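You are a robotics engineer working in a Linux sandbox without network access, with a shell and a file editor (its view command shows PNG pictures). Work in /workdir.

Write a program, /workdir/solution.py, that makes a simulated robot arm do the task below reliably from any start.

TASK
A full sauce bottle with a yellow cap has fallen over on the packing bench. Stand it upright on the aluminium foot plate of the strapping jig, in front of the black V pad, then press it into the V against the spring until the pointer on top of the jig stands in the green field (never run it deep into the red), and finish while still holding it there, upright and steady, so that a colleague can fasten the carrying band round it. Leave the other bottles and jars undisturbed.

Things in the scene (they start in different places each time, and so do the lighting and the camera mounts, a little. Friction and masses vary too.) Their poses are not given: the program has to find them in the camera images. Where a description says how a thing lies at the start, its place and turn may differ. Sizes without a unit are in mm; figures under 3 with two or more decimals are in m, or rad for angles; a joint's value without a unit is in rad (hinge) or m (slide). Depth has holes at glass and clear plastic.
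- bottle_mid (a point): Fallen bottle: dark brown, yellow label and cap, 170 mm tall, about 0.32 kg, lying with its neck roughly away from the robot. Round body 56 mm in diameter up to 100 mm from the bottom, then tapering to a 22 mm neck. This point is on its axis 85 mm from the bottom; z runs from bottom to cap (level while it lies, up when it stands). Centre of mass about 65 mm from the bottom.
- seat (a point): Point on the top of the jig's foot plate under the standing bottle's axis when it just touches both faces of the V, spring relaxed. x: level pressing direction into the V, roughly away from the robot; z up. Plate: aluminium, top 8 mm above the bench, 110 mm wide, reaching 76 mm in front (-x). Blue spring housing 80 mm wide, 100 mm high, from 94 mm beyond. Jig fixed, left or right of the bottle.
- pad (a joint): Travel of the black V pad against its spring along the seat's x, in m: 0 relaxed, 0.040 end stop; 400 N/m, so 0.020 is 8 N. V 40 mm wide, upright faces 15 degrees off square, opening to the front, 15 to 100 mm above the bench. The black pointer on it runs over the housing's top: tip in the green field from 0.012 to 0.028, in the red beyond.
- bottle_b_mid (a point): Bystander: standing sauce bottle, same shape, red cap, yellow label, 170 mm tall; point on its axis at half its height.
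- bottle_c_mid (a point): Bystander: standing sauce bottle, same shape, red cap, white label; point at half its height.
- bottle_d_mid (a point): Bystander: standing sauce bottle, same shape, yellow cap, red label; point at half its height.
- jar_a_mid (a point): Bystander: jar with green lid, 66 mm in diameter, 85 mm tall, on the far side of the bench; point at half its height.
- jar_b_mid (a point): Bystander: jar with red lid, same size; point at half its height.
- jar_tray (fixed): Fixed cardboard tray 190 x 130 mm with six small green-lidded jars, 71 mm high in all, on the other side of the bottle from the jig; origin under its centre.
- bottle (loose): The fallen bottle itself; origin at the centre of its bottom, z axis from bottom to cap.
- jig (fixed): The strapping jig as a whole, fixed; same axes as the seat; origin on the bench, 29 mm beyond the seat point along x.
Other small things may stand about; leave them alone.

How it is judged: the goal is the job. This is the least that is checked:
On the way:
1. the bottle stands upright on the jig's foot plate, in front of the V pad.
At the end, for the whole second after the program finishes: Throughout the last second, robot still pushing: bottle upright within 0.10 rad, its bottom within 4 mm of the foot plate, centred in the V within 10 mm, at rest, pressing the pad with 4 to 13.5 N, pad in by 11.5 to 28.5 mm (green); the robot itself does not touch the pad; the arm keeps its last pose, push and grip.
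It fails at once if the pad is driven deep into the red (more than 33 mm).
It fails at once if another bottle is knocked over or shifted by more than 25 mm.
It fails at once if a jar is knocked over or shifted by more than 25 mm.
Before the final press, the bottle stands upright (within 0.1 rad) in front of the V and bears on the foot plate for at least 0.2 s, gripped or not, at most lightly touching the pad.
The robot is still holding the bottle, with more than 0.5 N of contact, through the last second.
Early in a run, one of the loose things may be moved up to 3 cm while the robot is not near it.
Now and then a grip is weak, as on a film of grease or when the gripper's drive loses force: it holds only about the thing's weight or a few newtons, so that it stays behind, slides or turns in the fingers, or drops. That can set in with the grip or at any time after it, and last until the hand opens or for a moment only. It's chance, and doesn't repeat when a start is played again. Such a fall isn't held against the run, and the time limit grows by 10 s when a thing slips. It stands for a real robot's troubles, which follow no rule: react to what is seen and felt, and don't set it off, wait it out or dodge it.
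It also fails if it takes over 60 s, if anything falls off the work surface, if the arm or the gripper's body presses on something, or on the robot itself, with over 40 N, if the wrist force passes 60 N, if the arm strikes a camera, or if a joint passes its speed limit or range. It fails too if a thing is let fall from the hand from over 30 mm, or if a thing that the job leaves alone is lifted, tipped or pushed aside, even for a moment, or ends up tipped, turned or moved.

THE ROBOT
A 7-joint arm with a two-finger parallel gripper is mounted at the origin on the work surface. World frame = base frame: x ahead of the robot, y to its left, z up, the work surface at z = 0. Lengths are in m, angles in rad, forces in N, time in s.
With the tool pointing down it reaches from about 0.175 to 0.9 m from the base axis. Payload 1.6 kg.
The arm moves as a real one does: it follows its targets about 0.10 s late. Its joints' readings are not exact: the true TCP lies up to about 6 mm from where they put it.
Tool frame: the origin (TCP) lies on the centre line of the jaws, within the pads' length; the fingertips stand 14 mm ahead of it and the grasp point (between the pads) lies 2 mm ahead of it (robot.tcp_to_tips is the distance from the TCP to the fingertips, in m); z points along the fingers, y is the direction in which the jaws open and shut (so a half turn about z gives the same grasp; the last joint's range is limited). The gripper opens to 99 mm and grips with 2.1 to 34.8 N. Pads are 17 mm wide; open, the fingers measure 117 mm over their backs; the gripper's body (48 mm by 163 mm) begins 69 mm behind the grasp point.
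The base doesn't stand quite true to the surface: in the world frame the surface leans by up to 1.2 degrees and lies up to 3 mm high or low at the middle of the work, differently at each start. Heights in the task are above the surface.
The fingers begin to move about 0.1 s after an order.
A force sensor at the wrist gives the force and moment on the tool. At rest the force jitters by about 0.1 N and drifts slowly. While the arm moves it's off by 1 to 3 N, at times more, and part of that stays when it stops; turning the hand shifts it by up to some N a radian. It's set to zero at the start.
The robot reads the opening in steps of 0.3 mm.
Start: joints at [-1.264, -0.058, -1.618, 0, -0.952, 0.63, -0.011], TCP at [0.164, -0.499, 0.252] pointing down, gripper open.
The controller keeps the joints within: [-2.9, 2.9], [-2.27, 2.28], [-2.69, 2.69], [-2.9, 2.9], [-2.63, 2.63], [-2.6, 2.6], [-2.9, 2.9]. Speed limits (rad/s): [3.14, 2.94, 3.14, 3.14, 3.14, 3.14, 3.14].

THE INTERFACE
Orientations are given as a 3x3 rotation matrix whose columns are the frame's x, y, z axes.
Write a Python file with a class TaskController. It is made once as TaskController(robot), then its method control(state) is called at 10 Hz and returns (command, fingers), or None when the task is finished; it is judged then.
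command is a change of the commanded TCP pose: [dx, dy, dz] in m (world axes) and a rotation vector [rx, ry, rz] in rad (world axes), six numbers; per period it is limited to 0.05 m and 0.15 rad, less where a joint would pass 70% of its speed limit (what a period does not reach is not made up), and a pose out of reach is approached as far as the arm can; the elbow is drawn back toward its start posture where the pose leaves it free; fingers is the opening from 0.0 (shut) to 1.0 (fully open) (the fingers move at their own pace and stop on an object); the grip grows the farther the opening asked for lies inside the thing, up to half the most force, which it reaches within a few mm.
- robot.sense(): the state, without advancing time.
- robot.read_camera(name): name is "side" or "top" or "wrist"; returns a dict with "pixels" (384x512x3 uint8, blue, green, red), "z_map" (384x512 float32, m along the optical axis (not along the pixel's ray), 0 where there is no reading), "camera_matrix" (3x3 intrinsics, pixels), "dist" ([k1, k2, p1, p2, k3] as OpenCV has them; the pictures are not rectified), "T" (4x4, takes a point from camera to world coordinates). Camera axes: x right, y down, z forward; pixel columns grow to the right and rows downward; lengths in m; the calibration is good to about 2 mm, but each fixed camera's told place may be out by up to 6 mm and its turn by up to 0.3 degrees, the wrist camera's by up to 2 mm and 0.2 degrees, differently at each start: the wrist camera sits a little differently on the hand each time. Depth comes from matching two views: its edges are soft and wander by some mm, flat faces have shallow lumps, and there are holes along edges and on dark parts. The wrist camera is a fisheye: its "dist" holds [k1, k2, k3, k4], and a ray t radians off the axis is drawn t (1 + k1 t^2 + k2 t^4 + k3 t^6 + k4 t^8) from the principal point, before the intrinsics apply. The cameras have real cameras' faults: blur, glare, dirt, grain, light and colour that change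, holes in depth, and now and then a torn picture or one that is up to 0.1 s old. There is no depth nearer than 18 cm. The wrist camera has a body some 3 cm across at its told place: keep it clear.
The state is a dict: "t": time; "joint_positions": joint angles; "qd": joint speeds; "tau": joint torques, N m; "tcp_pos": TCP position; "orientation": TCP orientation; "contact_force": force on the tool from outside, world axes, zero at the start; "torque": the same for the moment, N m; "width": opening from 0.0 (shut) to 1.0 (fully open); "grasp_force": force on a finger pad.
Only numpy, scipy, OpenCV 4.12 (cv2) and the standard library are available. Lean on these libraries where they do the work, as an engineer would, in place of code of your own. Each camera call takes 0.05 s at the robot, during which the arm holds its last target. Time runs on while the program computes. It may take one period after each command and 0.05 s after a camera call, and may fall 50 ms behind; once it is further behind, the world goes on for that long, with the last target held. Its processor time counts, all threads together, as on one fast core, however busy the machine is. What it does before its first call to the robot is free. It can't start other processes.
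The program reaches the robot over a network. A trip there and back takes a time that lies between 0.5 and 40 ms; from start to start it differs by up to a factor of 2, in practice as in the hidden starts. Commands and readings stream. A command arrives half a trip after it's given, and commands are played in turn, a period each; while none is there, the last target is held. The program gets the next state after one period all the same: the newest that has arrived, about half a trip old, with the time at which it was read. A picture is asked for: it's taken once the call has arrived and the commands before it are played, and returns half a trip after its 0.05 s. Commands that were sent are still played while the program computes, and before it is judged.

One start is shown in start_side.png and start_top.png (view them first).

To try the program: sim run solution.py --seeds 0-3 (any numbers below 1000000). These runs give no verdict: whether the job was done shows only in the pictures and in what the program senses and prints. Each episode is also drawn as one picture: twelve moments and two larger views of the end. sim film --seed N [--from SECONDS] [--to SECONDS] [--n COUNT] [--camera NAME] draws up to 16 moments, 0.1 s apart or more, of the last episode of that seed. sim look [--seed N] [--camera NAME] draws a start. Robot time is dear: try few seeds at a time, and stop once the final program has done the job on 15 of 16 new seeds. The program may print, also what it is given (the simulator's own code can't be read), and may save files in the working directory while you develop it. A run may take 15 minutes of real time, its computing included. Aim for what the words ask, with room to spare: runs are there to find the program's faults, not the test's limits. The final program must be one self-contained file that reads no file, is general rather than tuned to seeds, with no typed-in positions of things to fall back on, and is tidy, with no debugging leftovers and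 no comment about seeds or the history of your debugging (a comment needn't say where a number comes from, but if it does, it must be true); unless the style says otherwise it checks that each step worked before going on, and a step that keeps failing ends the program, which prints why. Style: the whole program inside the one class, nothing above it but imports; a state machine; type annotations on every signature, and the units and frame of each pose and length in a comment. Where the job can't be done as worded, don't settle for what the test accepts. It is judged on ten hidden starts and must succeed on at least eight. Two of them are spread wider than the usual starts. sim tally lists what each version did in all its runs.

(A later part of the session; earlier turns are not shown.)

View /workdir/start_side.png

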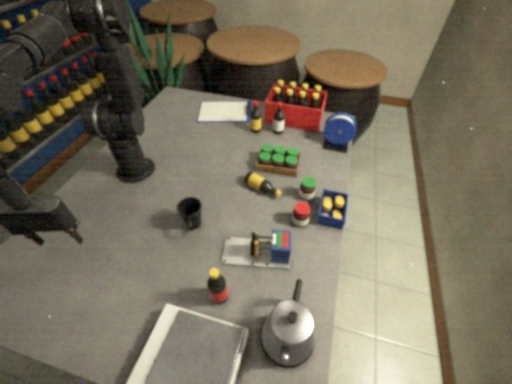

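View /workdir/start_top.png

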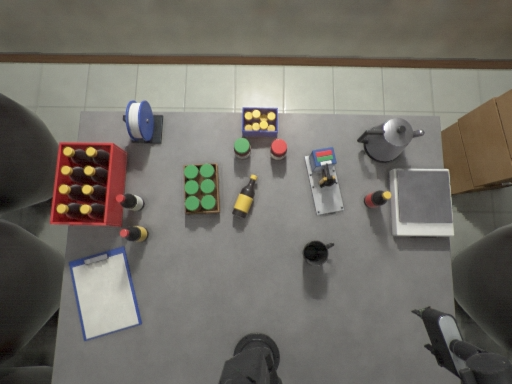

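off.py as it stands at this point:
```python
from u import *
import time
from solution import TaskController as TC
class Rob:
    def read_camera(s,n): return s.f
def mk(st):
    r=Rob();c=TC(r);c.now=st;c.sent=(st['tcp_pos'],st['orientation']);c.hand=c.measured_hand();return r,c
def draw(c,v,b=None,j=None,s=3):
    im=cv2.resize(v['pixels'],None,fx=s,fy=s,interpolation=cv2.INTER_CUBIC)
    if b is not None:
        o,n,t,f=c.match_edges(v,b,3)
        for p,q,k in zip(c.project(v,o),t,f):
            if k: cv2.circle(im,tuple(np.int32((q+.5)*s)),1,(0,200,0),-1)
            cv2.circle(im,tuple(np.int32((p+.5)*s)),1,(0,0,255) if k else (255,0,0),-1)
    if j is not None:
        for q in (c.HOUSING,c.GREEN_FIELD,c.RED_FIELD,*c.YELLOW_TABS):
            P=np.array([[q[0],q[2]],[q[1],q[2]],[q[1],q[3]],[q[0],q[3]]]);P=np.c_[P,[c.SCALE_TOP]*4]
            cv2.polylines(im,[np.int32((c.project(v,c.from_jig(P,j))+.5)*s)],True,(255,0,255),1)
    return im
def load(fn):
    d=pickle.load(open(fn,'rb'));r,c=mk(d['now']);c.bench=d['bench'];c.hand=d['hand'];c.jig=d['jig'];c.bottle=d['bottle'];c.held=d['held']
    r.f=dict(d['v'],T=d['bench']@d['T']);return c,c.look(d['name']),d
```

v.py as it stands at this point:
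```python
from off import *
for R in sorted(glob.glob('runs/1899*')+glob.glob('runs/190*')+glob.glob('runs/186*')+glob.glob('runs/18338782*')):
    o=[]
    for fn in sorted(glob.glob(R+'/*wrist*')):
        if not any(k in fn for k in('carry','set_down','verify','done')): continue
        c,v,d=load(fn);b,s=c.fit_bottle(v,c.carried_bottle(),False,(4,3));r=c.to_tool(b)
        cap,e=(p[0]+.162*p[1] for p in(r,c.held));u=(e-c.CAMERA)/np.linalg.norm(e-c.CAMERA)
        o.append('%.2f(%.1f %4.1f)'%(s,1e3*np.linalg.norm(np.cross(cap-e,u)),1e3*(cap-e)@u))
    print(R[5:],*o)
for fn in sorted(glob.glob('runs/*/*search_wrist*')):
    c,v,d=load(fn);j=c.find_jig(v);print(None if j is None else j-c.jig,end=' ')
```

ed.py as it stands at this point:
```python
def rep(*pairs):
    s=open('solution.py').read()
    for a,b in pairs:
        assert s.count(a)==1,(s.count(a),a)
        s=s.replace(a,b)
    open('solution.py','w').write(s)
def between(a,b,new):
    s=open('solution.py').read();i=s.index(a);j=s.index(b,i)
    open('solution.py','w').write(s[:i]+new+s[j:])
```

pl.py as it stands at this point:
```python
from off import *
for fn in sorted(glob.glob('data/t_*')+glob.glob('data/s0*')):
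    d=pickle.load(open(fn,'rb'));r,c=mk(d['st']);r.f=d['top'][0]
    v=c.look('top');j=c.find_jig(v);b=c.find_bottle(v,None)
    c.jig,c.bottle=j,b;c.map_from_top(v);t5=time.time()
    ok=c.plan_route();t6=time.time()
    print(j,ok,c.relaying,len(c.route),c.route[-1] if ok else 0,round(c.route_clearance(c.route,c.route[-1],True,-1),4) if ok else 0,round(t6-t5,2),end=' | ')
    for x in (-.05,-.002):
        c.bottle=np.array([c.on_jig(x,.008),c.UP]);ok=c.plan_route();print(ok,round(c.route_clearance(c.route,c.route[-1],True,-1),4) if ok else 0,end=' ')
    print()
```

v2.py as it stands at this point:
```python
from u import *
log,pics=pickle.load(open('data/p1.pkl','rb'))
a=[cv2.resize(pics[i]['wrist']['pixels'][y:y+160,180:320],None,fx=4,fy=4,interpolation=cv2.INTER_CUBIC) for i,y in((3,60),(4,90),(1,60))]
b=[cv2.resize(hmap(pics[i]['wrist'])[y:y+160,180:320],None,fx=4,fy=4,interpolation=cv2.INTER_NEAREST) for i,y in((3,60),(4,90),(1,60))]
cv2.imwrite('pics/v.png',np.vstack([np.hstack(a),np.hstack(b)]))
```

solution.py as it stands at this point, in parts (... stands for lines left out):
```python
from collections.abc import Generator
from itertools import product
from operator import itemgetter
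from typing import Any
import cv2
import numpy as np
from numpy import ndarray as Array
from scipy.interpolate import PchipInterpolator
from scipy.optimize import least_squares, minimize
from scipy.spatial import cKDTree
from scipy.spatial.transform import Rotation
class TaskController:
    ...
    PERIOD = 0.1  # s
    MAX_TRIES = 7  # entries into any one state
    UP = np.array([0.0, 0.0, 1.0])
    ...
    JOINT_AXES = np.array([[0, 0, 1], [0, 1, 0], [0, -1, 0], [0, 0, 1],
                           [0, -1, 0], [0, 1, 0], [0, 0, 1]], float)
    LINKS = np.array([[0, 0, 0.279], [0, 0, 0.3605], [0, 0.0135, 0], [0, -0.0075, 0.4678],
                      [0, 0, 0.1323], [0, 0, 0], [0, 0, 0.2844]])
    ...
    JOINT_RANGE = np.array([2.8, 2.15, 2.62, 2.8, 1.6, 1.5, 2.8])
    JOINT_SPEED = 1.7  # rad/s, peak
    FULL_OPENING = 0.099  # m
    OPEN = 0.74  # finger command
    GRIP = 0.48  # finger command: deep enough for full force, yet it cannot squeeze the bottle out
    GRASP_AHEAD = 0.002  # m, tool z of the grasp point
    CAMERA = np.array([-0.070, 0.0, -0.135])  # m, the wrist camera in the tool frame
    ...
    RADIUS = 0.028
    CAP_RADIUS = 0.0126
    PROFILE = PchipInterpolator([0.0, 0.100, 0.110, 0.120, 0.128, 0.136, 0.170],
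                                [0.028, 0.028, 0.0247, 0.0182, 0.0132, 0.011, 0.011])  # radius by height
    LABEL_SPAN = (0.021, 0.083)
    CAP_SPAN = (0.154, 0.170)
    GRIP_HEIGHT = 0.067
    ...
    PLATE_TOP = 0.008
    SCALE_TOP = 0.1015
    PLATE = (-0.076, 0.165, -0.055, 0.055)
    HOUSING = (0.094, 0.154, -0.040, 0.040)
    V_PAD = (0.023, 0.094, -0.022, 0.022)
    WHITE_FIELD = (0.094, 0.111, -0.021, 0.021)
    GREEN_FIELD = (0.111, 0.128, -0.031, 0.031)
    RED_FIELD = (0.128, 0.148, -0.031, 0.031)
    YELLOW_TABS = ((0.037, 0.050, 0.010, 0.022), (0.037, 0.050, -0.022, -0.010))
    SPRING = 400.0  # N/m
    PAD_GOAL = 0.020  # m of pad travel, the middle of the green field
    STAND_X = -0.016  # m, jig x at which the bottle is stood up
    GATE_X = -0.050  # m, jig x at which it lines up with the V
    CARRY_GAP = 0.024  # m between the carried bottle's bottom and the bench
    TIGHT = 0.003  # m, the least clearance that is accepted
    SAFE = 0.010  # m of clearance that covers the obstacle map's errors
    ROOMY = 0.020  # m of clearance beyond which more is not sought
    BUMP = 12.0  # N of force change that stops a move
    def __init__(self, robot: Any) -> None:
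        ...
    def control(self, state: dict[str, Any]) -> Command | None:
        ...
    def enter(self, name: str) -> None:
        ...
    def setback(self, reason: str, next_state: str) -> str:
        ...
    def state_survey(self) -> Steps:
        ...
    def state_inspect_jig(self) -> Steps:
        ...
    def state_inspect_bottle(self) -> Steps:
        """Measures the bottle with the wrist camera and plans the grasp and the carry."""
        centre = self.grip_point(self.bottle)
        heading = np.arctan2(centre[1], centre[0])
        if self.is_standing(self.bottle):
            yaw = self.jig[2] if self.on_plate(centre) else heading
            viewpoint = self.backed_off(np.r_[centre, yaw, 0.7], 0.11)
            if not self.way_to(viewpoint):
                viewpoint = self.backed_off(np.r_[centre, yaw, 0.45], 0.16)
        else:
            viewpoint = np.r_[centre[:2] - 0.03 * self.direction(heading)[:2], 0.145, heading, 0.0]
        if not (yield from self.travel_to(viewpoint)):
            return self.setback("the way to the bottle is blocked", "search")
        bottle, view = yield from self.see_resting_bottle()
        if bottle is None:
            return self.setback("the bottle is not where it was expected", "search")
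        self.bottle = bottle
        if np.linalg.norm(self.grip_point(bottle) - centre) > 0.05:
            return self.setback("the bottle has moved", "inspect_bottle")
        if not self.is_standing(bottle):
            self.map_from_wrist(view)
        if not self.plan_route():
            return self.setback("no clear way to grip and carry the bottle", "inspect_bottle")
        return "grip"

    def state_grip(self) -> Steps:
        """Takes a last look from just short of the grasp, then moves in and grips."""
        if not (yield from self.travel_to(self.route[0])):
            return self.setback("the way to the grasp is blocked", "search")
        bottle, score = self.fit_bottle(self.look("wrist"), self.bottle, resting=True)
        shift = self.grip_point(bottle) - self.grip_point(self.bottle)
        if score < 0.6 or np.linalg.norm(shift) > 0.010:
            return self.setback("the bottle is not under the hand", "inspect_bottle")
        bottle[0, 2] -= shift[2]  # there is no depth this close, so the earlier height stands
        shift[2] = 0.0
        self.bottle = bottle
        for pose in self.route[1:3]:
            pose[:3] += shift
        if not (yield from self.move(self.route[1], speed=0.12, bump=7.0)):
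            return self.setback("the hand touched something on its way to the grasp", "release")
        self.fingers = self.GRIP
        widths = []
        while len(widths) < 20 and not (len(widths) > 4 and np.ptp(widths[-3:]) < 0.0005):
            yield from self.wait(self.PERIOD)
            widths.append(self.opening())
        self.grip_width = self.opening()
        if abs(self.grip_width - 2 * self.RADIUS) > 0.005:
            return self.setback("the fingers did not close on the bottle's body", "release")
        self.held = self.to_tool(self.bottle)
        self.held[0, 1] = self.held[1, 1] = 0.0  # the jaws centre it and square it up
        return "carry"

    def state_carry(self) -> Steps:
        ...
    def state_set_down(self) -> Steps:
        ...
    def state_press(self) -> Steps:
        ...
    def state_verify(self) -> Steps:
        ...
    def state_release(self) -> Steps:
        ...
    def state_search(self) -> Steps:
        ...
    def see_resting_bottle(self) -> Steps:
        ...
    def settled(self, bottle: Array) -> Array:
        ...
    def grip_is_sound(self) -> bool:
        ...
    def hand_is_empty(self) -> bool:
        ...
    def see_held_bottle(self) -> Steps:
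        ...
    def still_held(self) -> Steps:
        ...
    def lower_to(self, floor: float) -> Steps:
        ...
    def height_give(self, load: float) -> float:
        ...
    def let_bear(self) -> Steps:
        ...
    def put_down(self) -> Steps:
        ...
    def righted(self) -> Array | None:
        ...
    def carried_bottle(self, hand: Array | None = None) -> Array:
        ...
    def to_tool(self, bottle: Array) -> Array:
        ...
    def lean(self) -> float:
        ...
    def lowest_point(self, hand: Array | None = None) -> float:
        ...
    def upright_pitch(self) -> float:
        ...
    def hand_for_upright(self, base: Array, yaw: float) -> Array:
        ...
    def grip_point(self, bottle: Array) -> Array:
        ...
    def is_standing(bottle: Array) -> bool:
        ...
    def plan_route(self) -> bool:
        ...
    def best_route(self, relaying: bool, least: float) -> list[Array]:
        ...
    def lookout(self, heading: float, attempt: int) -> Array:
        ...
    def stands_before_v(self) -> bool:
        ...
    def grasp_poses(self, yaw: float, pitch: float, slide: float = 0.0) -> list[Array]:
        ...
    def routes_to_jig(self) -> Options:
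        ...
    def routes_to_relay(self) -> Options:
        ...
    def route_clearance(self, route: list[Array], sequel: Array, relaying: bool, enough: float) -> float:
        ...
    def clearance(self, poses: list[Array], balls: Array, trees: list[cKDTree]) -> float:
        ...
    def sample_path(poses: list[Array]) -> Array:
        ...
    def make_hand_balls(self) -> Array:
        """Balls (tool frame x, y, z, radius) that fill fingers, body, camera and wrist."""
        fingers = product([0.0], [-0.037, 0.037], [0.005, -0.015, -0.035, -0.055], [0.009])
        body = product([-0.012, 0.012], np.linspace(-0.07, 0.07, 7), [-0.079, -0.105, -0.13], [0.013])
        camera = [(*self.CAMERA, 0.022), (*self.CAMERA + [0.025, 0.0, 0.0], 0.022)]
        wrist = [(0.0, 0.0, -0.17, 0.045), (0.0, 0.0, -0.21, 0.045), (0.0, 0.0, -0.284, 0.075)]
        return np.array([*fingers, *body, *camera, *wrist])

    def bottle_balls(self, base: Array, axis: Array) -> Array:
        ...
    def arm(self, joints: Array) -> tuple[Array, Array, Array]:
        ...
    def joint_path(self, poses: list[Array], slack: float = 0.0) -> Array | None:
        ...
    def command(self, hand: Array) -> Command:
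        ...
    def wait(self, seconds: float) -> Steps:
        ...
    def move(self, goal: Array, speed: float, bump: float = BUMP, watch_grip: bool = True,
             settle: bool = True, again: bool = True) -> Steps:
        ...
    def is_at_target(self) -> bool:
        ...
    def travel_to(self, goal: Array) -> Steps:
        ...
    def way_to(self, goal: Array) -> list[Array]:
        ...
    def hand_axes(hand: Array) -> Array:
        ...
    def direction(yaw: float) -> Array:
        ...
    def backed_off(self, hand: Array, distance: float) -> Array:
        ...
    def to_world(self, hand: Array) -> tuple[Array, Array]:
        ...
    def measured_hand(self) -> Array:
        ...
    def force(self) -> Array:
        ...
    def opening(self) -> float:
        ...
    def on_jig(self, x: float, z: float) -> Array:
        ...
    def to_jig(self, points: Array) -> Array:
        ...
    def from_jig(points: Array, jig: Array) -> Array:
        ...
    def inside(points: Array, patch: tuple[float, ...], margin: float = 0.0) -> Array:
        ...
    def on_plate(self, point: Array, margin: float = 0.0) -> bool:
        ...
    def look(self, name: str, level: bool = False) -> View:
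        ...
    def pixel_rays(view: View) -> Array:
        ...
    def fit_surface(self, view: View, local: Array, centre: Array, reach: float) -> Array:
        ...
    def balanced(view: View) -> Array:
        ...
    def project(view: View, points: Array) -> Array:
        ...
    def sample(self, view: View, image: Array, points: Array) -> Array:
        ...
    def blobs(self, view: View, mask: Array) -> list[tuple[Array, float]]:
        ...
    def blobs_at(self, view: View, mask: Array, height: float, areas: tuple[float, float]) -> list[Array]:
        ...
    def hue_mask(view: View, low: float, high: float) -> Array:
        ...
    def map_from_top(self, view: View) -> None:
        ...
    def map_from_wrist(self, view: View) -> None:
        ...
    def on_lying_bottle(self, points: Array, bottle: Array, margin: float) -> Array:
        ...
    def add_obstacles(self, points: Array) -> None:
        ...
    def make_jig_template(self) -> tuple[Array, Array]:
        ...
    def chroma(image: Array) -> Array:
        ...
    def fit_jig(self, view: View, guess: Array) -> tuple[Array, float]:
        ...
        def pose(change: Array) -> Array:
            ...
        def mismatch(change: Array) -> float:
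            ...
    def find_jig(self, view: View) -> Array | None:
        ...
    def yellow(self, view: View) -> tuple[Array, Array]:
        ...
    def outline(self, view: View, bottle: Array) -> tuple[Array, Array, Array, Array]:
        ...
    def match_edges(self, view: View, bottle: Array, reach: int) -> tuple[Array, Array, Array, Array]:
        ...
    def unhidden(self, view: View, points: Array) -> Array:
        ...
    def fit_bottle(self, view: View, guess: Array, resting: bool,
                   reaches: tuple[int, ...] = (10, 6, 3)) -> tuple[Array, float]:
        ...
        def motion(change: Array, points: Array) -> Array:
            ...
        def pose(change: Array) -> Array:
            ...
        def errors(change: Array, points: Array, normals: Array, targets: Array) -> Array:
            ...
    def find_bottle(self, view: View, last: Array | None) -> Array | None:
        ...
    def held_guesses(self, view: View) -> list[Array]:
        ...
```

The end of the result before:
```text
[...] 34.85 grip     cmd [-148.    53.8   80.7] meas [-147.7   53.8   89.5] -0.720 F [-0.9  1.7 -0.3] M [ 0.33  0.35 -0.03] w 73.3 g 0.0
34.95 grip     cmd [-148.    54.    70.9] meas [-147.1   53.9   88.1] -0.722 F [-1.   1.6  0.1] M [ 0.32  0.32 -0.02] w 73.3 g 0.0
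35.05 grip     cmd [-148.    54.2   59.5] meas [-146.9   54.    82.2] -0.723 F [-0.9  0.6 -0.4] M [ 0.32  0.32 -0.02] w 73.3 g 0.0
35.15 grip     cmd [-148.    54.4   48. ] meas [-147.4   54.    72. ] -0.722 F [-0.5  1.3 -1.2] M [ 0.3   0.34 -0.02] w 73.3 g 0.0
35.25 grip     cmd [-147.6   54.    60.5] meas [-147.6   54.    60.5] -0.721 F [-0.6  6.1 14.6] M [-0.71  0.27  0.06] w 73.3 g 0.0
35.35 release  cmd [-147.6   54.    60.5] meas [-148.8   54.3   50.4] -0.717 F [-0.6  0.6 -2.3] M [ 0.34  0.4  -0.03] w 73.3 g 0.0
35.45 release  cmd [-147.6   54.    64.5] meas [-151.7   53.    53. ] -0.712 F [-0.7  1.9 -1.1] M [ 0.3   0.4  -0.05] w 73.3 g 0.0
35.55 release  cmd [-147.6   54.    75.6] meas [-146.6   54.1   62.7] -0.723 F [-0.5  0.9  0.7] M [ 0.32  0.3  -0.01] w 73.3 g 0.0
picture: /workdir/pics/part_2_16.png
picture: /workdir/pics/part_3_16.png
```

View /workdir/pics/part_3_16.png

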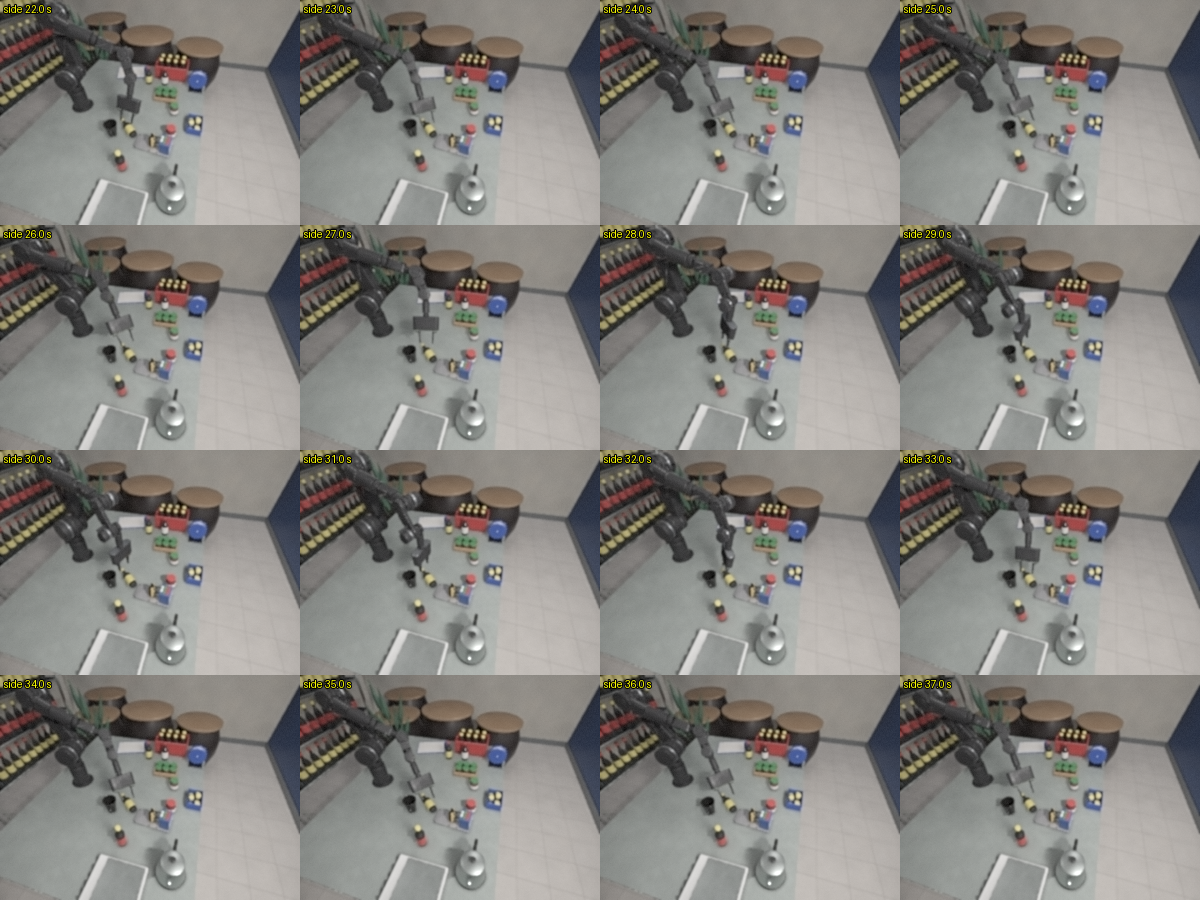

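```bash
cd /workdir; cat > v.py <<'E'
from off import *
c,v,d=load(sorted(glob.glob('runs/20095207*/*inspect_bottle_wrist*'))[0]);h=c.measured_hand();R=c.hand_axes(h);print(c.opening())
im=cv2.convertScaleAbs(cv2.resize(v['pixels'],None,fx=7,fy=7,interpolation=cv2.INTER_CUBIC),alpha=1.4)
for y in np.arange(30,95,10):
  for z in (14,0,-15,-30,-45,-60,-67):
    for s in(-1,1):
      p=c.project(v,(h[:3]+R@np.array([-9,s*y,z])*1e-3)[None])[0];p=tuple(np.int32((p+.5)*7));cv2.circle(im,p,3,(0,0,255),-1)
      if z==14: cv2.putText(im,str(y),p,0,.5,(255,0,0),1)
      if y==30 and s==1: cv2.putText(im,str(z),p,0,.5,(0,120,0),1)
cv2.imwrite('pics/v.png',im[1330:1850,850:2750])
E
python3 v.py
```

View /workdir/pics/v.png

```text
0.07327618038740921
```

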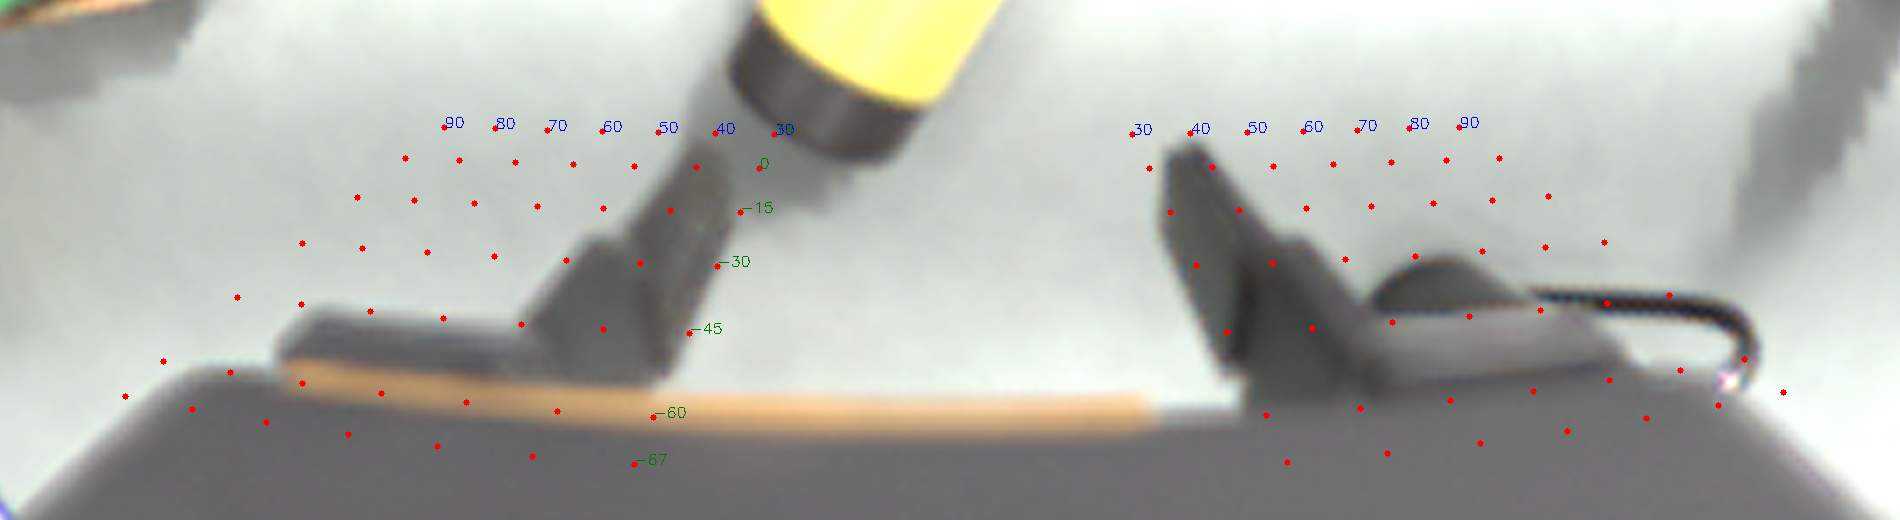

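```bash
cd /workdir; export OMP_NUM_THREADS=1 OPENBLAS_NUM_THREADS=1; python3 - <<'E'
from ed import *
rep(('''        fingers = product([0.0], [-0.037, 0.037], [0.005, -0.015, -0.035, -0.055], [0.009])
''','''        fingers = product([0.0], [-0.037, 0.037], [0.005, -0.008, -0.021], [0.009])
        brackets = product([0.0], [-0.046, 0.046], [-0.038], [0.013])
        carriages = product([-0.008, 0.008], [-0.075, -0.058, -0.04, 0.04, 0.058, 0.075], [-0.060], [0.013])
'''),
('[*fingers, *body','[*fingers, *brackets, *carriages, *body'),
('speed=0.12, bump=7.0','speed=0.08, bump=6.0'),
('''            viewpoint = np.r_[centre[:2] - 0.03 * self.direction(heading)[:2], 0.145, heading, 0.0]
''','''            already_over = np.linalg.norm(self.hand[:2] - centre[:2]) < 0.06 and self.hand[2] < 0.2
            yaw = self.hand[3] if already_over else heading
            viewpoint = np.r_[centre[:2] - 0.03 * self.direction(yaw)[:2], 0.145, yaw, 0.0]
'''))
E
python3 pl.py; python3 cov.py | tail -8; awk 'length>120' solution.py; sed -n 1,480p solution.py
```

```text
[ 0.541   0.2775 -0.2591] True False 4 [ 0.4927  0.2903  0.091  -0.2591  0.72  ] inf 0.36 | True inf True 0.0194 
[ 0.6021 -0.3326  0.0465] True False 4 [ 0.5521 -0.3349  0.091   0.0465  0.85  ] inf 0.18 | True inf True 0.0194 
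[ 0.6188  0.2676 -0.2104] True False 4 [ 0.5699  0.278   0.091  -0.2104  1.1   ] inf 0.34 | True inf True 0.0194 
[ 0.6067 -0.2941  0.2291] True False 4 [ 0.558  -0.3054  0.131   0.2291  0.85  ] 0.014 0.31 | True 0.0122 True 0.0153 
[ 0.6172  0.1667 -0.2099] True False 4 [ 0.5683  0.1771  0.091  -0.2099  0.85  ] inf 0.16 | True inf True 0.0194 
[ 0.535  -0.2383 -0.1314] True False 4 [ 0.4854 -0.2318  0.091  -0.1314  0.85  ] inf 0.17 | True inf True 0.0194 
[ 0.6172 -0.3059 -0.1076] True False 4 [ 0.5675 -0.3006  0.131  -0.1076  1.1   ] 0.0153 0.45 | True 0.0135 True 0.0144 
[ 0.6255  0.2245 -0.0612] True False 4 [ 0.5756  0.2276  0.091  -0.0612  0.85  ] inf 0.16 | True inf True 0.0194 
[0.5608 0.1717 0.1401] True False 4 [0.5113 0.1647 0.091  0.1401 0.85  ] inf 0.16 | True inf True 0.0194 
[ 0.6524 -0.2383  0.1314] True False 4 [ 0.6028 -0.2449  0.091   0.1314  0.85  ] inf 0.16 | True inf True 0.0194 
[ 0.641   0.2516 -0.1814] True False 4 [ 0.5918  0.2606  0.091  -0.1814  1.1   ] 0.0151 0.23 | True inf True 0.0194 
[ 0.624   0.2016 -0.2372] True False 4 [ 0.5754  0.2133  0.091  -0.2372  1.1   ] 0.017 0.24 | True inf True 0.0194 
 [ 0.5851 -0.1727  0.0295 -0.1284  0.35  ]
 [ 0.5851 -0.1727  0.0535 -0.1284  0.35  ]
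 [ 0.5151 -0.1027  0.0535  0.      0.35  ]] 0.4520421028137207
[-0.1726  0.049   0.0279] [-0.8437  0.5368 -0.    ] True False [[ 0.4429 -0.1581  0.0897  2.575  -0.4708]
 [ 0.4429 -0.1581  0.0297  2.575  -0.4708]
 [ 0.4429 -0.1581  0.0657  2.575  -0.4708]
 [ 0.5615 -0.2182  0.091  -0.0877  1.1   ]] 0.21341252326965332
88 [1.     0.125  0.5336] [1.     1.     5.7106]
from collections.abc import Generator
from itertools import product
from operator import itemgetter
from typing import Any

import cv2
import numpy as np
from numpy import ndarray as Array
from scipy.interpolate import PchipInterpolator
from scipy.optimize import least_squares, minimize
from scipy.spatial import cKDTree
from scipy.spatial.transform import Rotation


class TaskController:
    """Stands the fallen bottle on the strapping jig and presses it into the V.

    The bottle is gripped at its centre of mass with the hand leaning back, so
    that a quarter turn stands it up with the hand behind it, ready to push.

    A state machine: each state_* method yields one command per period and
    returns the next state's name.

        survey -> inspect_jig -> inspect_bottle -> grip -> carry -> set_down
        -> press -> verify.  After a slip: release -> (search) -> inspect_bottle.

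    Units are m, rad, N and s.  Frames and poses:
      world   the robot's base frame.
      bench   the world frame levelled on the measured surface (z = 0 on it).
              Everything is in this frame unless a comment names another.
      tool    origin at the TCP, z along the fingers, y across the jaws.
      jig     origin on the bench under the seat, x into the V, z up.
      hand pose    [x, y, z, yaw, pitch] of the TCP; pitch 0 points down, and a
                   positive pitch swings the fingers toward the heading `yaw`.
      jig pose     [x, y, yaw] of the jig frame.
      bottle pose  2 x 3: the centre of its bottom, and its unit axis to the cap.
    """

    View = dict[str, Any]
    Command = tuple[np.ndarray, float]
    Steps = Generator[Command, None, Any]
    # A cost (m of clearance it is worth), a route of hand poses, and a hand pose that follows it.
    Options = Generator[tuple[float, list[Array], Array], None, None]

    PERIOD = 0.1  # s
    MAX_TRIES = 7  # entries into any one state
    UP = np.array([0.0, 0.0, 1.0])

    # Arm: each joint's axis and the link after it (m), in that joint's frame.
    JOINT_AXES = np.array([[0, 0, 1], [0, 1, 0], [0, -1, 0], [0, 0, 1],
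                           [0, -1, 0], [0, 1, 0], [0, 0, 1]], float)
    LINKS = np.array([[0, 0, 0.279], [0, 0, 0.3605], [0, 0.0135, 0], [0, -0.0075, 0.4678],
                      [0, 0, 0.1323], [0, 0, 0], [0, 0, 0.2844]])
    # rad; the two wrist bends are kept well short of folding onto the forearm.
    JOINT_RANGE = np.array([2.8, 2.15, 2.62, 2.8, 1.6, 1.5, 2.8])
    JOINT_SPEED = 1.7  # rad/s, peak
    FULL_OPENING = 0.099  # m
    OPEN = 0.74  # finger command
    GRIP = 0.48  # finger command: deep enough for full force, yet it cannot squeeze the bottle out
    GRASP_AHEAD = 0.002  # m, tool z of the grasp point
    CAMERA = np.array([-0.070, 0.0, -0.135])  # m, the wrist camera in the tool frame

    # Bottle (m; heights along its axis from the bottom).
    RADIUS = 0.028
    CAP_RADIUS = 0.0126
    PROFILE = PchipInterpolator([0.0, 0.100, 0.110, 0.120, 0.128, 0.136, 0.170],
                                [0.028, 0.028, 0.0247, 0.0182, 0.0132, 0.011, 0.011])  # radius by height
    LABEL_SPAN = (0.021, 0.083)
    CAP_SPAN = (0.154, 0.170)
    GRIP_HEIGHT = 0.067

    # Jig (m, jig frame); coloured patches on its top are (x from, x to, y from, y to).
    PLATE_TOP = 0.008
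    SCALE_TOP = 0.1015
    PLATE = (-0.076, 0.165, -0.055, 0.055)
    HOUSING = (0.094, 0.154, -0.040, 0.040)
    V_PAD = (0.023, 0.094, -0.022, 0.022)
    WHITE_FIELD = (0.094, 0.111, -0.021, 0.021)
    GREEN_FIELD = (0.111, 0.128, -0.031, 0.031)
    RED_FIELD = (0.128, 0.148, -0.031, 0.031)
    YELLOW_TABS = ((0.037, 0.050, 0.010, 0.022), (0.037, 0.050, -0.022, -0.010))
    SPRING = 400.0  # N/m
    PAD_GOAL = 0.020  # m of pad travel, the middle of the green field
    STAND_X = -0.016  # m, jig x at which the bottle is stood up
    GATE_X = -0.050  # m, jig x at which it lines up with the V

    CARRY_GAP = 0.024  # m between the carried bottle's bottom and the bench
    TIGHT = 0.003  # m, the least clearance that is accepted
    SAFE = 0.010  # m of clearance that covers the obstacle map's errors
    ROOMY = 0.020  # m of clearance beyond which more is not sought
    BUMP = 12.0  # N of force change that stops a move

    def __init__(self, robot: Any) -> None:
        self.robot = robot
        self.now: dict[str, Any] = {}  # the newest robot state (world frame)
        self.bench = np.eye(4)  # bench frame -> world frame
        self.hand = np.zeros(5)  # commanded hand pose
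        self.sent: tuple[Array, ...] = ()  # commanded TCP position and axes, world frame
        self.fingers = 1.0
        self.jig = np.zeros(3)  # jig pose
        self.bottle = np.zeros((2, 3))  # bottle pose when last seen at rest
        self.held: np.ndarray | None = None  # bottle pose in the tool frame while gripped
        self.grip_width = 0.0  # m, the opening just after gripping
        self.route: list[np.ndarray] = []  # hand poses: above the grasp, grasp, then the carry
        self.relaying = False  # the route only lays the bottle down in a handier way
        self.felt_travel = 0.0  # m of pad travel according to the spring's force
        self.hanging_force = 0.0  # N, the sensor's upward reading before the bottle touches down
        self.free_force = np.zeros(3)  # N, the sensor's reading before the pad is touched
        self.top_offset = np.zeros(3)  # m, corrects the top camera's place to agree with the wrist camera
        self.clutter = np.zeros((0, 3))  # points of everything but jig, bottle and robot
        self.clutter_tree = cKDTree(self.clutter)
        self.jig_tree = cKDTree(self.clutter)
        self.rays: dict[str, np.ndarray] = {}
        self.hand_balls = self.make_hand_balls()
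        self.scale_points, self.scale_colours = self.make_jig_template()
        self.entries = {"survey": 1}
        self.reason = ""  # the latest setback
        self.steps: TaskController.Steps | None = self.state_survey()

    # ------------------------------------------------------------ state machine

    def control(self, state: dict[str, Any]) -> Command | None:
        self.now = state
        while self.steps is not None:
            try:
                return next(self.steps)
            except StopIteration as finished:
                self.enter(finished.value)
        return None

    def enter(self, name: str) -> None:
        self.entries[name] = self.entries.get(name, 0) + 1
        if name == "done":
            self.steps = None
        elif name == "failed" or self.entries[name] > self.MAX_TRIES:
            print(f"Giving up: {self.reason}.")
            self.steps = None
        else:
            self.steps = getattr(self, "state_" + name)()

    def setback(self, reason: str, next_state: str) -> str:
        self.reason = reason
        print(f"{self.now['t']:.1f} s: {reason}")
        return next_state

    def state_survey(self) -> Steps:
        """Finds the jig, the bottle and all obstacles from above; the wrist camera helps if need be."""
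        if not self.sent:
            self.sent = (self.now["tcp_pos"].copy(), self.now["orientation"].copy())
            self.hand = self.measured_hand()
        top = self.look("top")
        jig, bottle = self.find_jig(top), self.find_bottle(top, None)
        if jig is None or bottle is None:
            yield from self.move(self.lookout(0.0, self.entries["survey"]), speed=0.4)
            view = self.look("wrist", level=True)
            jig = self.find_jig(view) if jig is None else jig
            bottle = self.find_bottle(view, None) if bottle is None else bottle
        if jig is None or bottle is None:
            return self.setback(f"the {'jig' if jig is None else 'bottle'} is not in view", "survey")
        self.jig, self.bottle = jig, bottle
        self.map_from_top(top)
        self.fingers = self.OPEN
        return "inspect_jig"

    def state_inspect_jig(self) -> Steps:
        """Measures the seat with the wrist camera, from another angle if there is glare."""
        # Viewpoints: jig x (m), height (m) and pitch of the hand.
        views = ((-0.02, 0.17, 0.35), (0.02, 0.18, 0.0), (-0.03, 0.18, 0.6))
        x, z, pitch = views[(self.entries["inspect_jig"] - 1) % len(views)]
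        if not (yield from self.travel_to(np.r_[self.on_jig(x, z), self.jig[2], pitch])):
            return self.setback("the way to the jig is blocked", "inspect_jig")
        fits = [self.fit_jig(self.look("wrist", level=first), self.jig) for first in (True, False)]
        good = [pose for pose, score in fits if score > 0.7]
        if not good:
            return self.setback("the wrist camera cannot make out the jig", "inspect_jig")
        housing = self.on_jig(np.mean(self.HOUSING[:2]), 0.0)
        self.jig = np.mean(good, axis=0)
        self.top_offset = self.on_jig(np.mean(self.HOUSING[:2]), 0.0) - housing
        self.clutter += self.top_offset
        self.bottle[0] += self.top_offset
        self.map_from_top(self.look("top"))
        return "inspect_bottle"

    def state_inspect_bottle(self) -> Steps:
        """Measures the bottle with the wrist camera and plans the grasp and the carry."""
        centre = self.grip_point(self.bottle)
        heading = np.arctan2(centre[1], centre[0])
        if self.is_standing(self.bottle):
            yaw = self.jig[2] if self.on_plate(centre) else heading
            viewpoint = self.backed_off(np.r_[centre, yaw, 0.7], 0.11)
            if not self.way_to(viewpoint):
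                viewpoint = self.backed_off(np.r_[centre, yaw, 0.45], 0.16)
        else:
            already_over = np.linalg.norm(self.hand[:2] - centre[:2]) < 0.06 and self.hand[2] < 0.2
            yaw = self.hand[3] if already_over else heading
            viewpoint = np.r_[centre[:2] - 0.03 * self.direction(yaw)[:2], 0.145, yaw, 0.0]
        if not (yield from self.travel_to(viewpoint)):
            return self.setback("the way to the bottle is blocked", "search")
        bottle, view = yield from self.see_resting_bottle()
        if bottle is None:
            return self.setback("the bottle is not where it was expected", "search")
        self.bottle = bottle
        if np.linalg.norm(self.grip_point(bottle) - centre) > 0.05:
            return self.setback("the bottle has moved", "inspect_bottle")
        if not self.is_standing(bottle):
            self.map_from_wrist(view)
        if not self.plan_route():
            return self.setback("no clear way to grip and carry the bottle", "inspect_bottle")
        return "grip"

    def state_grip(self) -> Steps:
        """Takes a last look from just short of the grasp, then moves in and grips."""
        if not (yield from self.travel_to(self.route[0])):
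            return self.setback("the way to the grasp is blocked", "search")
        bottle, score = self.fit_bottle(self.look("wrist"), self.bottle, resting=True)
        shift = self.grip_point(bottle) - self.grip_point(self.bottle)
        if score < 0.6 or np.linalg.norm(shift) > 0.010:
            return self.setback("the bottle is not under the hand", "inspect_bottle")
        bottle[0, 2] -= shift[2]  # there is no depth this close, so the earlier height stands
        shift[2] = 0.0
        self.bottle = bottle
        for pose in self.route[1:3]:
            pose[:3] += shift
        if not (yield from self.move(self.route[1], speed=0.08, bump=6.0)):
            return self.setback("the hand touched something on its way to the grasp", "release")
        self.fingers = self.GRIP
        widths = []
        while len(widths) < 20 and not (len(widths) > 4 and np.ptp(widths[-3:]) < 0.0005):
            yield from self.wait(self.PERIOD)
            widths.append(self.opening())
        self.grip_width = self.opening()
        if abs(self.grip_width - 2 * self.RADIUS) > 0.005:
            return self.setback("the fingers did not close on the bottle's body", "release")
        self.held = self.to_tool(self.bottle)
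        self.held[0, 1] = self.held[1, 1] = 0.0  # the jaws centre it and square it up
        return "carry"

    def state_carry(self) -> Steps:
        """Lifts the bottle and turns it on its way, low down, checking the grip at each stop."""
        for pose in self.route[2:]:
            vertical = np.linalg.norm((pose - self.hand)[:2]) < 0.01
            if not (yield from self.move(pose, speed=0.10 if vertical else 0.22)):
                return self.setback("the grip failed or the bottle met something", "release")
            if not self.relaying and not (yield from self.still_held()):
                return self.setback("the bottle slipped in the fingers", "release")
        return "release" if self.relaying else "set_down"

    def state_set_down(self) -> Steps:
        """Stands the bottle on the foot plate in front of the V."""
        stand = self.on_jig(self.STAND_X, self.PLATE_TOP)
        above = self.hand_for_upright(stand + 0.012 * self.UP, self.hand[3])
        if not (yield from self.move(above, speed=0.1)):
            return self.setback("the grip failed over the foot plate", "release")
        if not (yield from self.lower_to(self.PLATE_TOP)) or not (yield from self.let_bear()):
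            return self.setback("the bottle did not come to bear on the foot plate", "release")
        if not (yield from self.still_held()) or self.lean() > 0.07:
            return self.setback("the bottle does not stand upright in the fingers", "release")
        return "press"

    def state_press(self) -> Steps:
        """Slides the bottle into the V until force and position both say mid-green."""
        forward = self.direction(self.jig[2])
        step = 0.0015  # m per period
        height, free = self.hand[2], []
        while True:
            reached = self.to_jig(self.carried_bottle()[0])[0]
            if reached < -0.006 or not free:
                free.append(self.force())
                self.free_force = np.mean(free[-4:], axis=0)
            self.felt_travel = (self.free_force - self.force()) @ forward / self.SPRING
            if not self.grip_is_sound() or reached - self.felt_travel > 0.011:
                return self.setback("the grip gave way during the press", "release")
            under_way = (self.hand - self.measured_hand())[:3] @ forward
            left = min(self.PAD_GOAL - (reached + self.felt_travel) / 2,
                       0.025 - max(reached, self.felt_travel)) - under_way
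            if left < 0.0003:
                return "verify"
            pose = self.hand + np.r_[min(step, left) * forward, 0, 0]
            pose[2] = np.clip(pose[2] + self.height_give(3.0), height - 0.0005, height + 0.001)
            yield self.command(pose)

    def state_verify(self) -> Steps:
        """Checks the spring's force, the grip and the bottle's pose before finishing."""
        yield from self.wait(0.4)
        in_place = yield from self.still_held()
        yield from self.wait(self.PERIOD)
        push = (self.free_force - self.force()) @ self.direction(self.jig[2])
        self.felt_travel = push / self.SPRING
        if not in_place or not self.grip_is_sound() or self.lean() > 0.07:
            return self.setback("the bottle slipped during the press", "release")
        if not 5.6 < push < 10.8:
            return self.setback(f"the pad pushes back with {push:.1f} N", "release")
        reached = self.to_jig(self.carried_bottle()[0])[0]
        print(f"Holding the bottle in the V with {push:.1f} N, {1000 * reached:.0f} mm beyond the seat.")
        return "done"

    def state_release(self) -> Steps:
        """Puts down whatever is still in the hand, opens it and draws back."""
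        placed = True
        if self.held is not None:
            self.bottle = self.carried_bottle()
            placed = yield from self.put_down()
            self.bottle = self.settled(self.bottle)
        self.held = None
        self.fingers = self.OPEN
        for _ in range(15):
            yield from self.wait(self.PERIOD)
            if self.now["width"] > self.OPEN - 0.03:
                break
        away = self.backed_off(self.hand, 0.08)
        if self.hand[4] < 0.3 or self.joint_path([self.hand, away]) is None:
            away = self.hand + [0, 0, 0.08, 0, 0]
        yield from self.move(away, speed=0.18)
        if not placed:
            bottle = self.find_bottle(self.look("wrist"), self.grip_point(self.bottle))
            if bottle is None:
                return "search"
            self.bottle = bottle
        return "inspect_bottle"

    def state_search(self) -> Steps:
        """Looks for a lost bottle with all cameras, from a new lookout each time."""
        last = self.grip_point(self.bottle)
        yield from self.travel_to(self.lookout(np.arctan2(last[1], last[0]), self.entries["search"]))
        for name in ("wrist", "top", "side"):
            bottle = self.find_bottle(self.look(name), last)
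            if bottle is not None:
                self.bottle = bottle
                return "inspect_bottle"
        return self.setback("the bottle is nowhere to be seen", "search")

    # ------------------------------------------------------- handling the bottle

    def see_resting_bottle(self) -> Steps:
        """Returns the bottle's pose once two wrist pictures agree on it (else None), and the last picture."""
        previous, last = None, self.grip_point(self.bottle)
        for attempt in range(8):
            view = self.look("wrist", level=attempt == 0)
            bottle = self.find_bottle(view, last)
            if bottle is None:  # glare may hide its colours while its edges still show
                fitted, score = self.fit_bottle(view, self.bottle, resting=True)
                if score > 0.75 and np.linalg.norm(self.grip_point(fitted) - last) < 0.03:
                    bottle = fitted
            if bottle is None and previous is None and attempt >= 2:
                break
            if bottle is not None and previous is not None:
                if np.linalg.norm(self.grip_point(bottle) - self.grip_point(previous)) < 0.002:
                    return bottle, view
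            previous = bottle
            yield from self.wait(0.1 if attempt == 0 else 0.4)
        return None, view

    def settled(self, bottle: Array) -> Array:
        """The pose in which a bottle let go near the surface comes to rest."""
        base, axis = bottle
        floor = self.PLATE_TOP * self.on_plate(self.grip_point(bottle))
        if self.is_standing(bottle):
            return np.array([np.r_[base[:2], floor], self.UP])
        return np.array([np.r_[base[:2], floor + self.RADIUS], self.direction(np.arctan2(axis[1], axis[0]))])

    def grip_is_sound(self) -> bool:
        return abs(self.opening() - self.grip_width) < 0.002 and self.now["grasp_force"] > 8.0

    def hand_is_empty(self) -> bool:
        return self.opening() < self.GRIP * self.FULL_OPENING + 0.0012

    def see_held_bottle(self) -> Steps:
        """Returns the gripped bottle's pose in the tool frame as seen now, or None."""
        for _ in range(3):
            view, expected = self.look("wrist"), self.carried_bottle()
            bottle, score = self.fit_bottle(view, expected, resting=False, reaches=(4, 3))
            if score < 0.8:
                for guess in (expected, *self.held_guesses(view)):
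                    other, other_score = self.fit_bottle(view, guess, resting=False)
                    if other_score > score + 0.05:
                        bottle, score = other, other_score
            if score > 0.55:
                return self.to_tool(bottle)
            yield from self.wait(self.PERIOD)
        return None

    def still_held(self) -> Steps:
        """Returns whether the bottle sits in the fingers as it was gripped; doubt gets a second look."""
        for _ in range(2):
            seen = yield from self.see_held_bottle()
            if seen is None or not self.grip_is_sound():
                return False
            # The cap, close to the camera, shows any slip; its distance is the least certain part.
            cap, expected = (pose[0] + np.mean(self.CAP_SPAN) * pose[1] for pose in (seen, self.held))
            sight = (expected - self.CAMERA) / np.linalg.norm(expected - self.CAMERA)
            if np.linalg.norm(np.cross(cap - expected, sight)) < 0.0045 and abs((cap - expected) @ sight) < 0.007:
                return True
            yield from self.wait(self.PERIOD)
        return False

    def lower_to(self, floor: float) -> Steps:
        """Lowers the bottle onto a surface at height `floor`; returns whether it was felt."""
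        self.hanging_force = self.force()[2]
        near = self.hand.copy()
        near[2] -= max(0.0, self.lowest_point() - floor - 0.007)
        if not (yield from self.move(near, speed=0.04, bump=5.0, watch_grip=False)):
            return True
        while self.lowest_point() > floor - 0.007 and not self.hand_is_empty():
            yield self.command(self.hand - [0, 0, 0.0007, 0, 0])
            if self.force()[2] - self.hanging_force > 2.4:
                yield self.command(np.r_[self.hand[:2], self.measured_hand()[2] - 0.0001, self.hand[3:]])
                return True
        return False

    def height_give(self, load: float) -> float:
        """A step in height (m) that brings the surface's push on the bottle toward `load` (N)."""
        return 2.5e-5 * float(np.clip(self.force()[2] - self.hanging_force - load, -8.0, 8.0))

    def let_bear(self) -> Steps:
        """Hands the bottle's weight over to the surface; returns whether it has borne it for 0.5 s."""
        borne = 0
        for _ in range(30):
            yield self.command(self.hand + [0, 0, self.height_give(4.0), 0, 0])
            borne = borne + 1 if self.force()[2] - self.hanging_force > 2.2 else 0
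            if borne >= 6:
                return True
        return False

    def put_down(self) -> Steps:
        """Sets the bottle down upright or level, whichever is nearer; returns whether its place is known."""
        if self.felt_travel > 0.002:  # let the spring out first
            back = -(self.felt_travel + 0.003) * self.direction(self.jig[2])
            yield from self.move(self.hand + np.r_[back, 0, 0], speed=0.05, bump=20.0, watch_grip=False)
        self.felt_travel = 0.0
        yield from self.wait(0.3)
        seen = None
        for _ in range(2):
            if self.hand_is_empty():
                return False
            seen = yield from self.see_held_bottle()
            if seen is None:
                break
            self.held = seen
            pose = self.righted()
            if pose is None:
                break
            for goal in (np.r_[self.hand[:2], pose[2], self.hand[3:]], pose):
                yield from self.move(goal, speed=0.1, watch_grip=False)
        floor = self.PLATE_TOP if self.on_plate(self.carried_bottle()[0]) else 0.0
        if self.lowest_point() > floor + 0.003 and not self.hand_is_empty():
            yield from self.lower_to(floor)
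        self.bottle = self.carried_bottle()
        return (seen is not None or self.relaying) and not self.hand_is_empty()

    def righted(self) -> Array | None:
        """A hand pose from which the gripped bottle can be lowered to a stable rest; None if it already can."""
        upright = self.lean() < 0.9
        aim, leeway = (0.0, 0.12) if upright else (np.pi / 2, 0.3)  # rad from upright
        pose = np.r_[self.hand[:4], np.clip(self.upright_pitch() - aim, -1.0, 1.25)]
        base = self.carried_bottle(pose)[0]
        near_edge = self.on_plate(base, self.RADIUS) and not self.on_plate(base, -0.035)
        if upright and near_edge and self.to_jig(base)[0] < 0.0:
            pose[:2] += (self.on_jig(2 * self.STAND_X, 0.0) - base)[:2]
        elif abs(pose[4] - self.hand[4]) < leeway:
            return None
        pose[2] += max(0.0, self.PLATE_TOP + 0.006 - min(self.lowest_point(), self.lowest_point(pose)))
        return pose

    def carried_bottle(self, hand: Array | None = None) -> Array:
        """The gripped bottle's pose for a hand pose (by default the measured one)."""
        hand = self.measured_hand() if hand is None else hand
        return self.held @ self.hand_axes(hand).T + [hand[:3], np.zeros(3)]

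    def to_tool(self, bottle: Array) -> Array:
        hand = self.measured_hand()
        return (bottle - [hand[:3], np.zeros(3)]) @ self.hand_axes(hand)

    def lean(self) -> float:
        """The gripped bottle's angle from upright."""
        return float(np.arccos(np.clip(self.carried_bottle()[1, 2], -1, 1)))

    def lowest_point(self, hand: Array | None = None) -> float:
        """Height of the gripped bottle's lowest point."""
        base, axis = self.carried_bottle(hand)
        sine = np.hypot(axis[0], axis[1])
```

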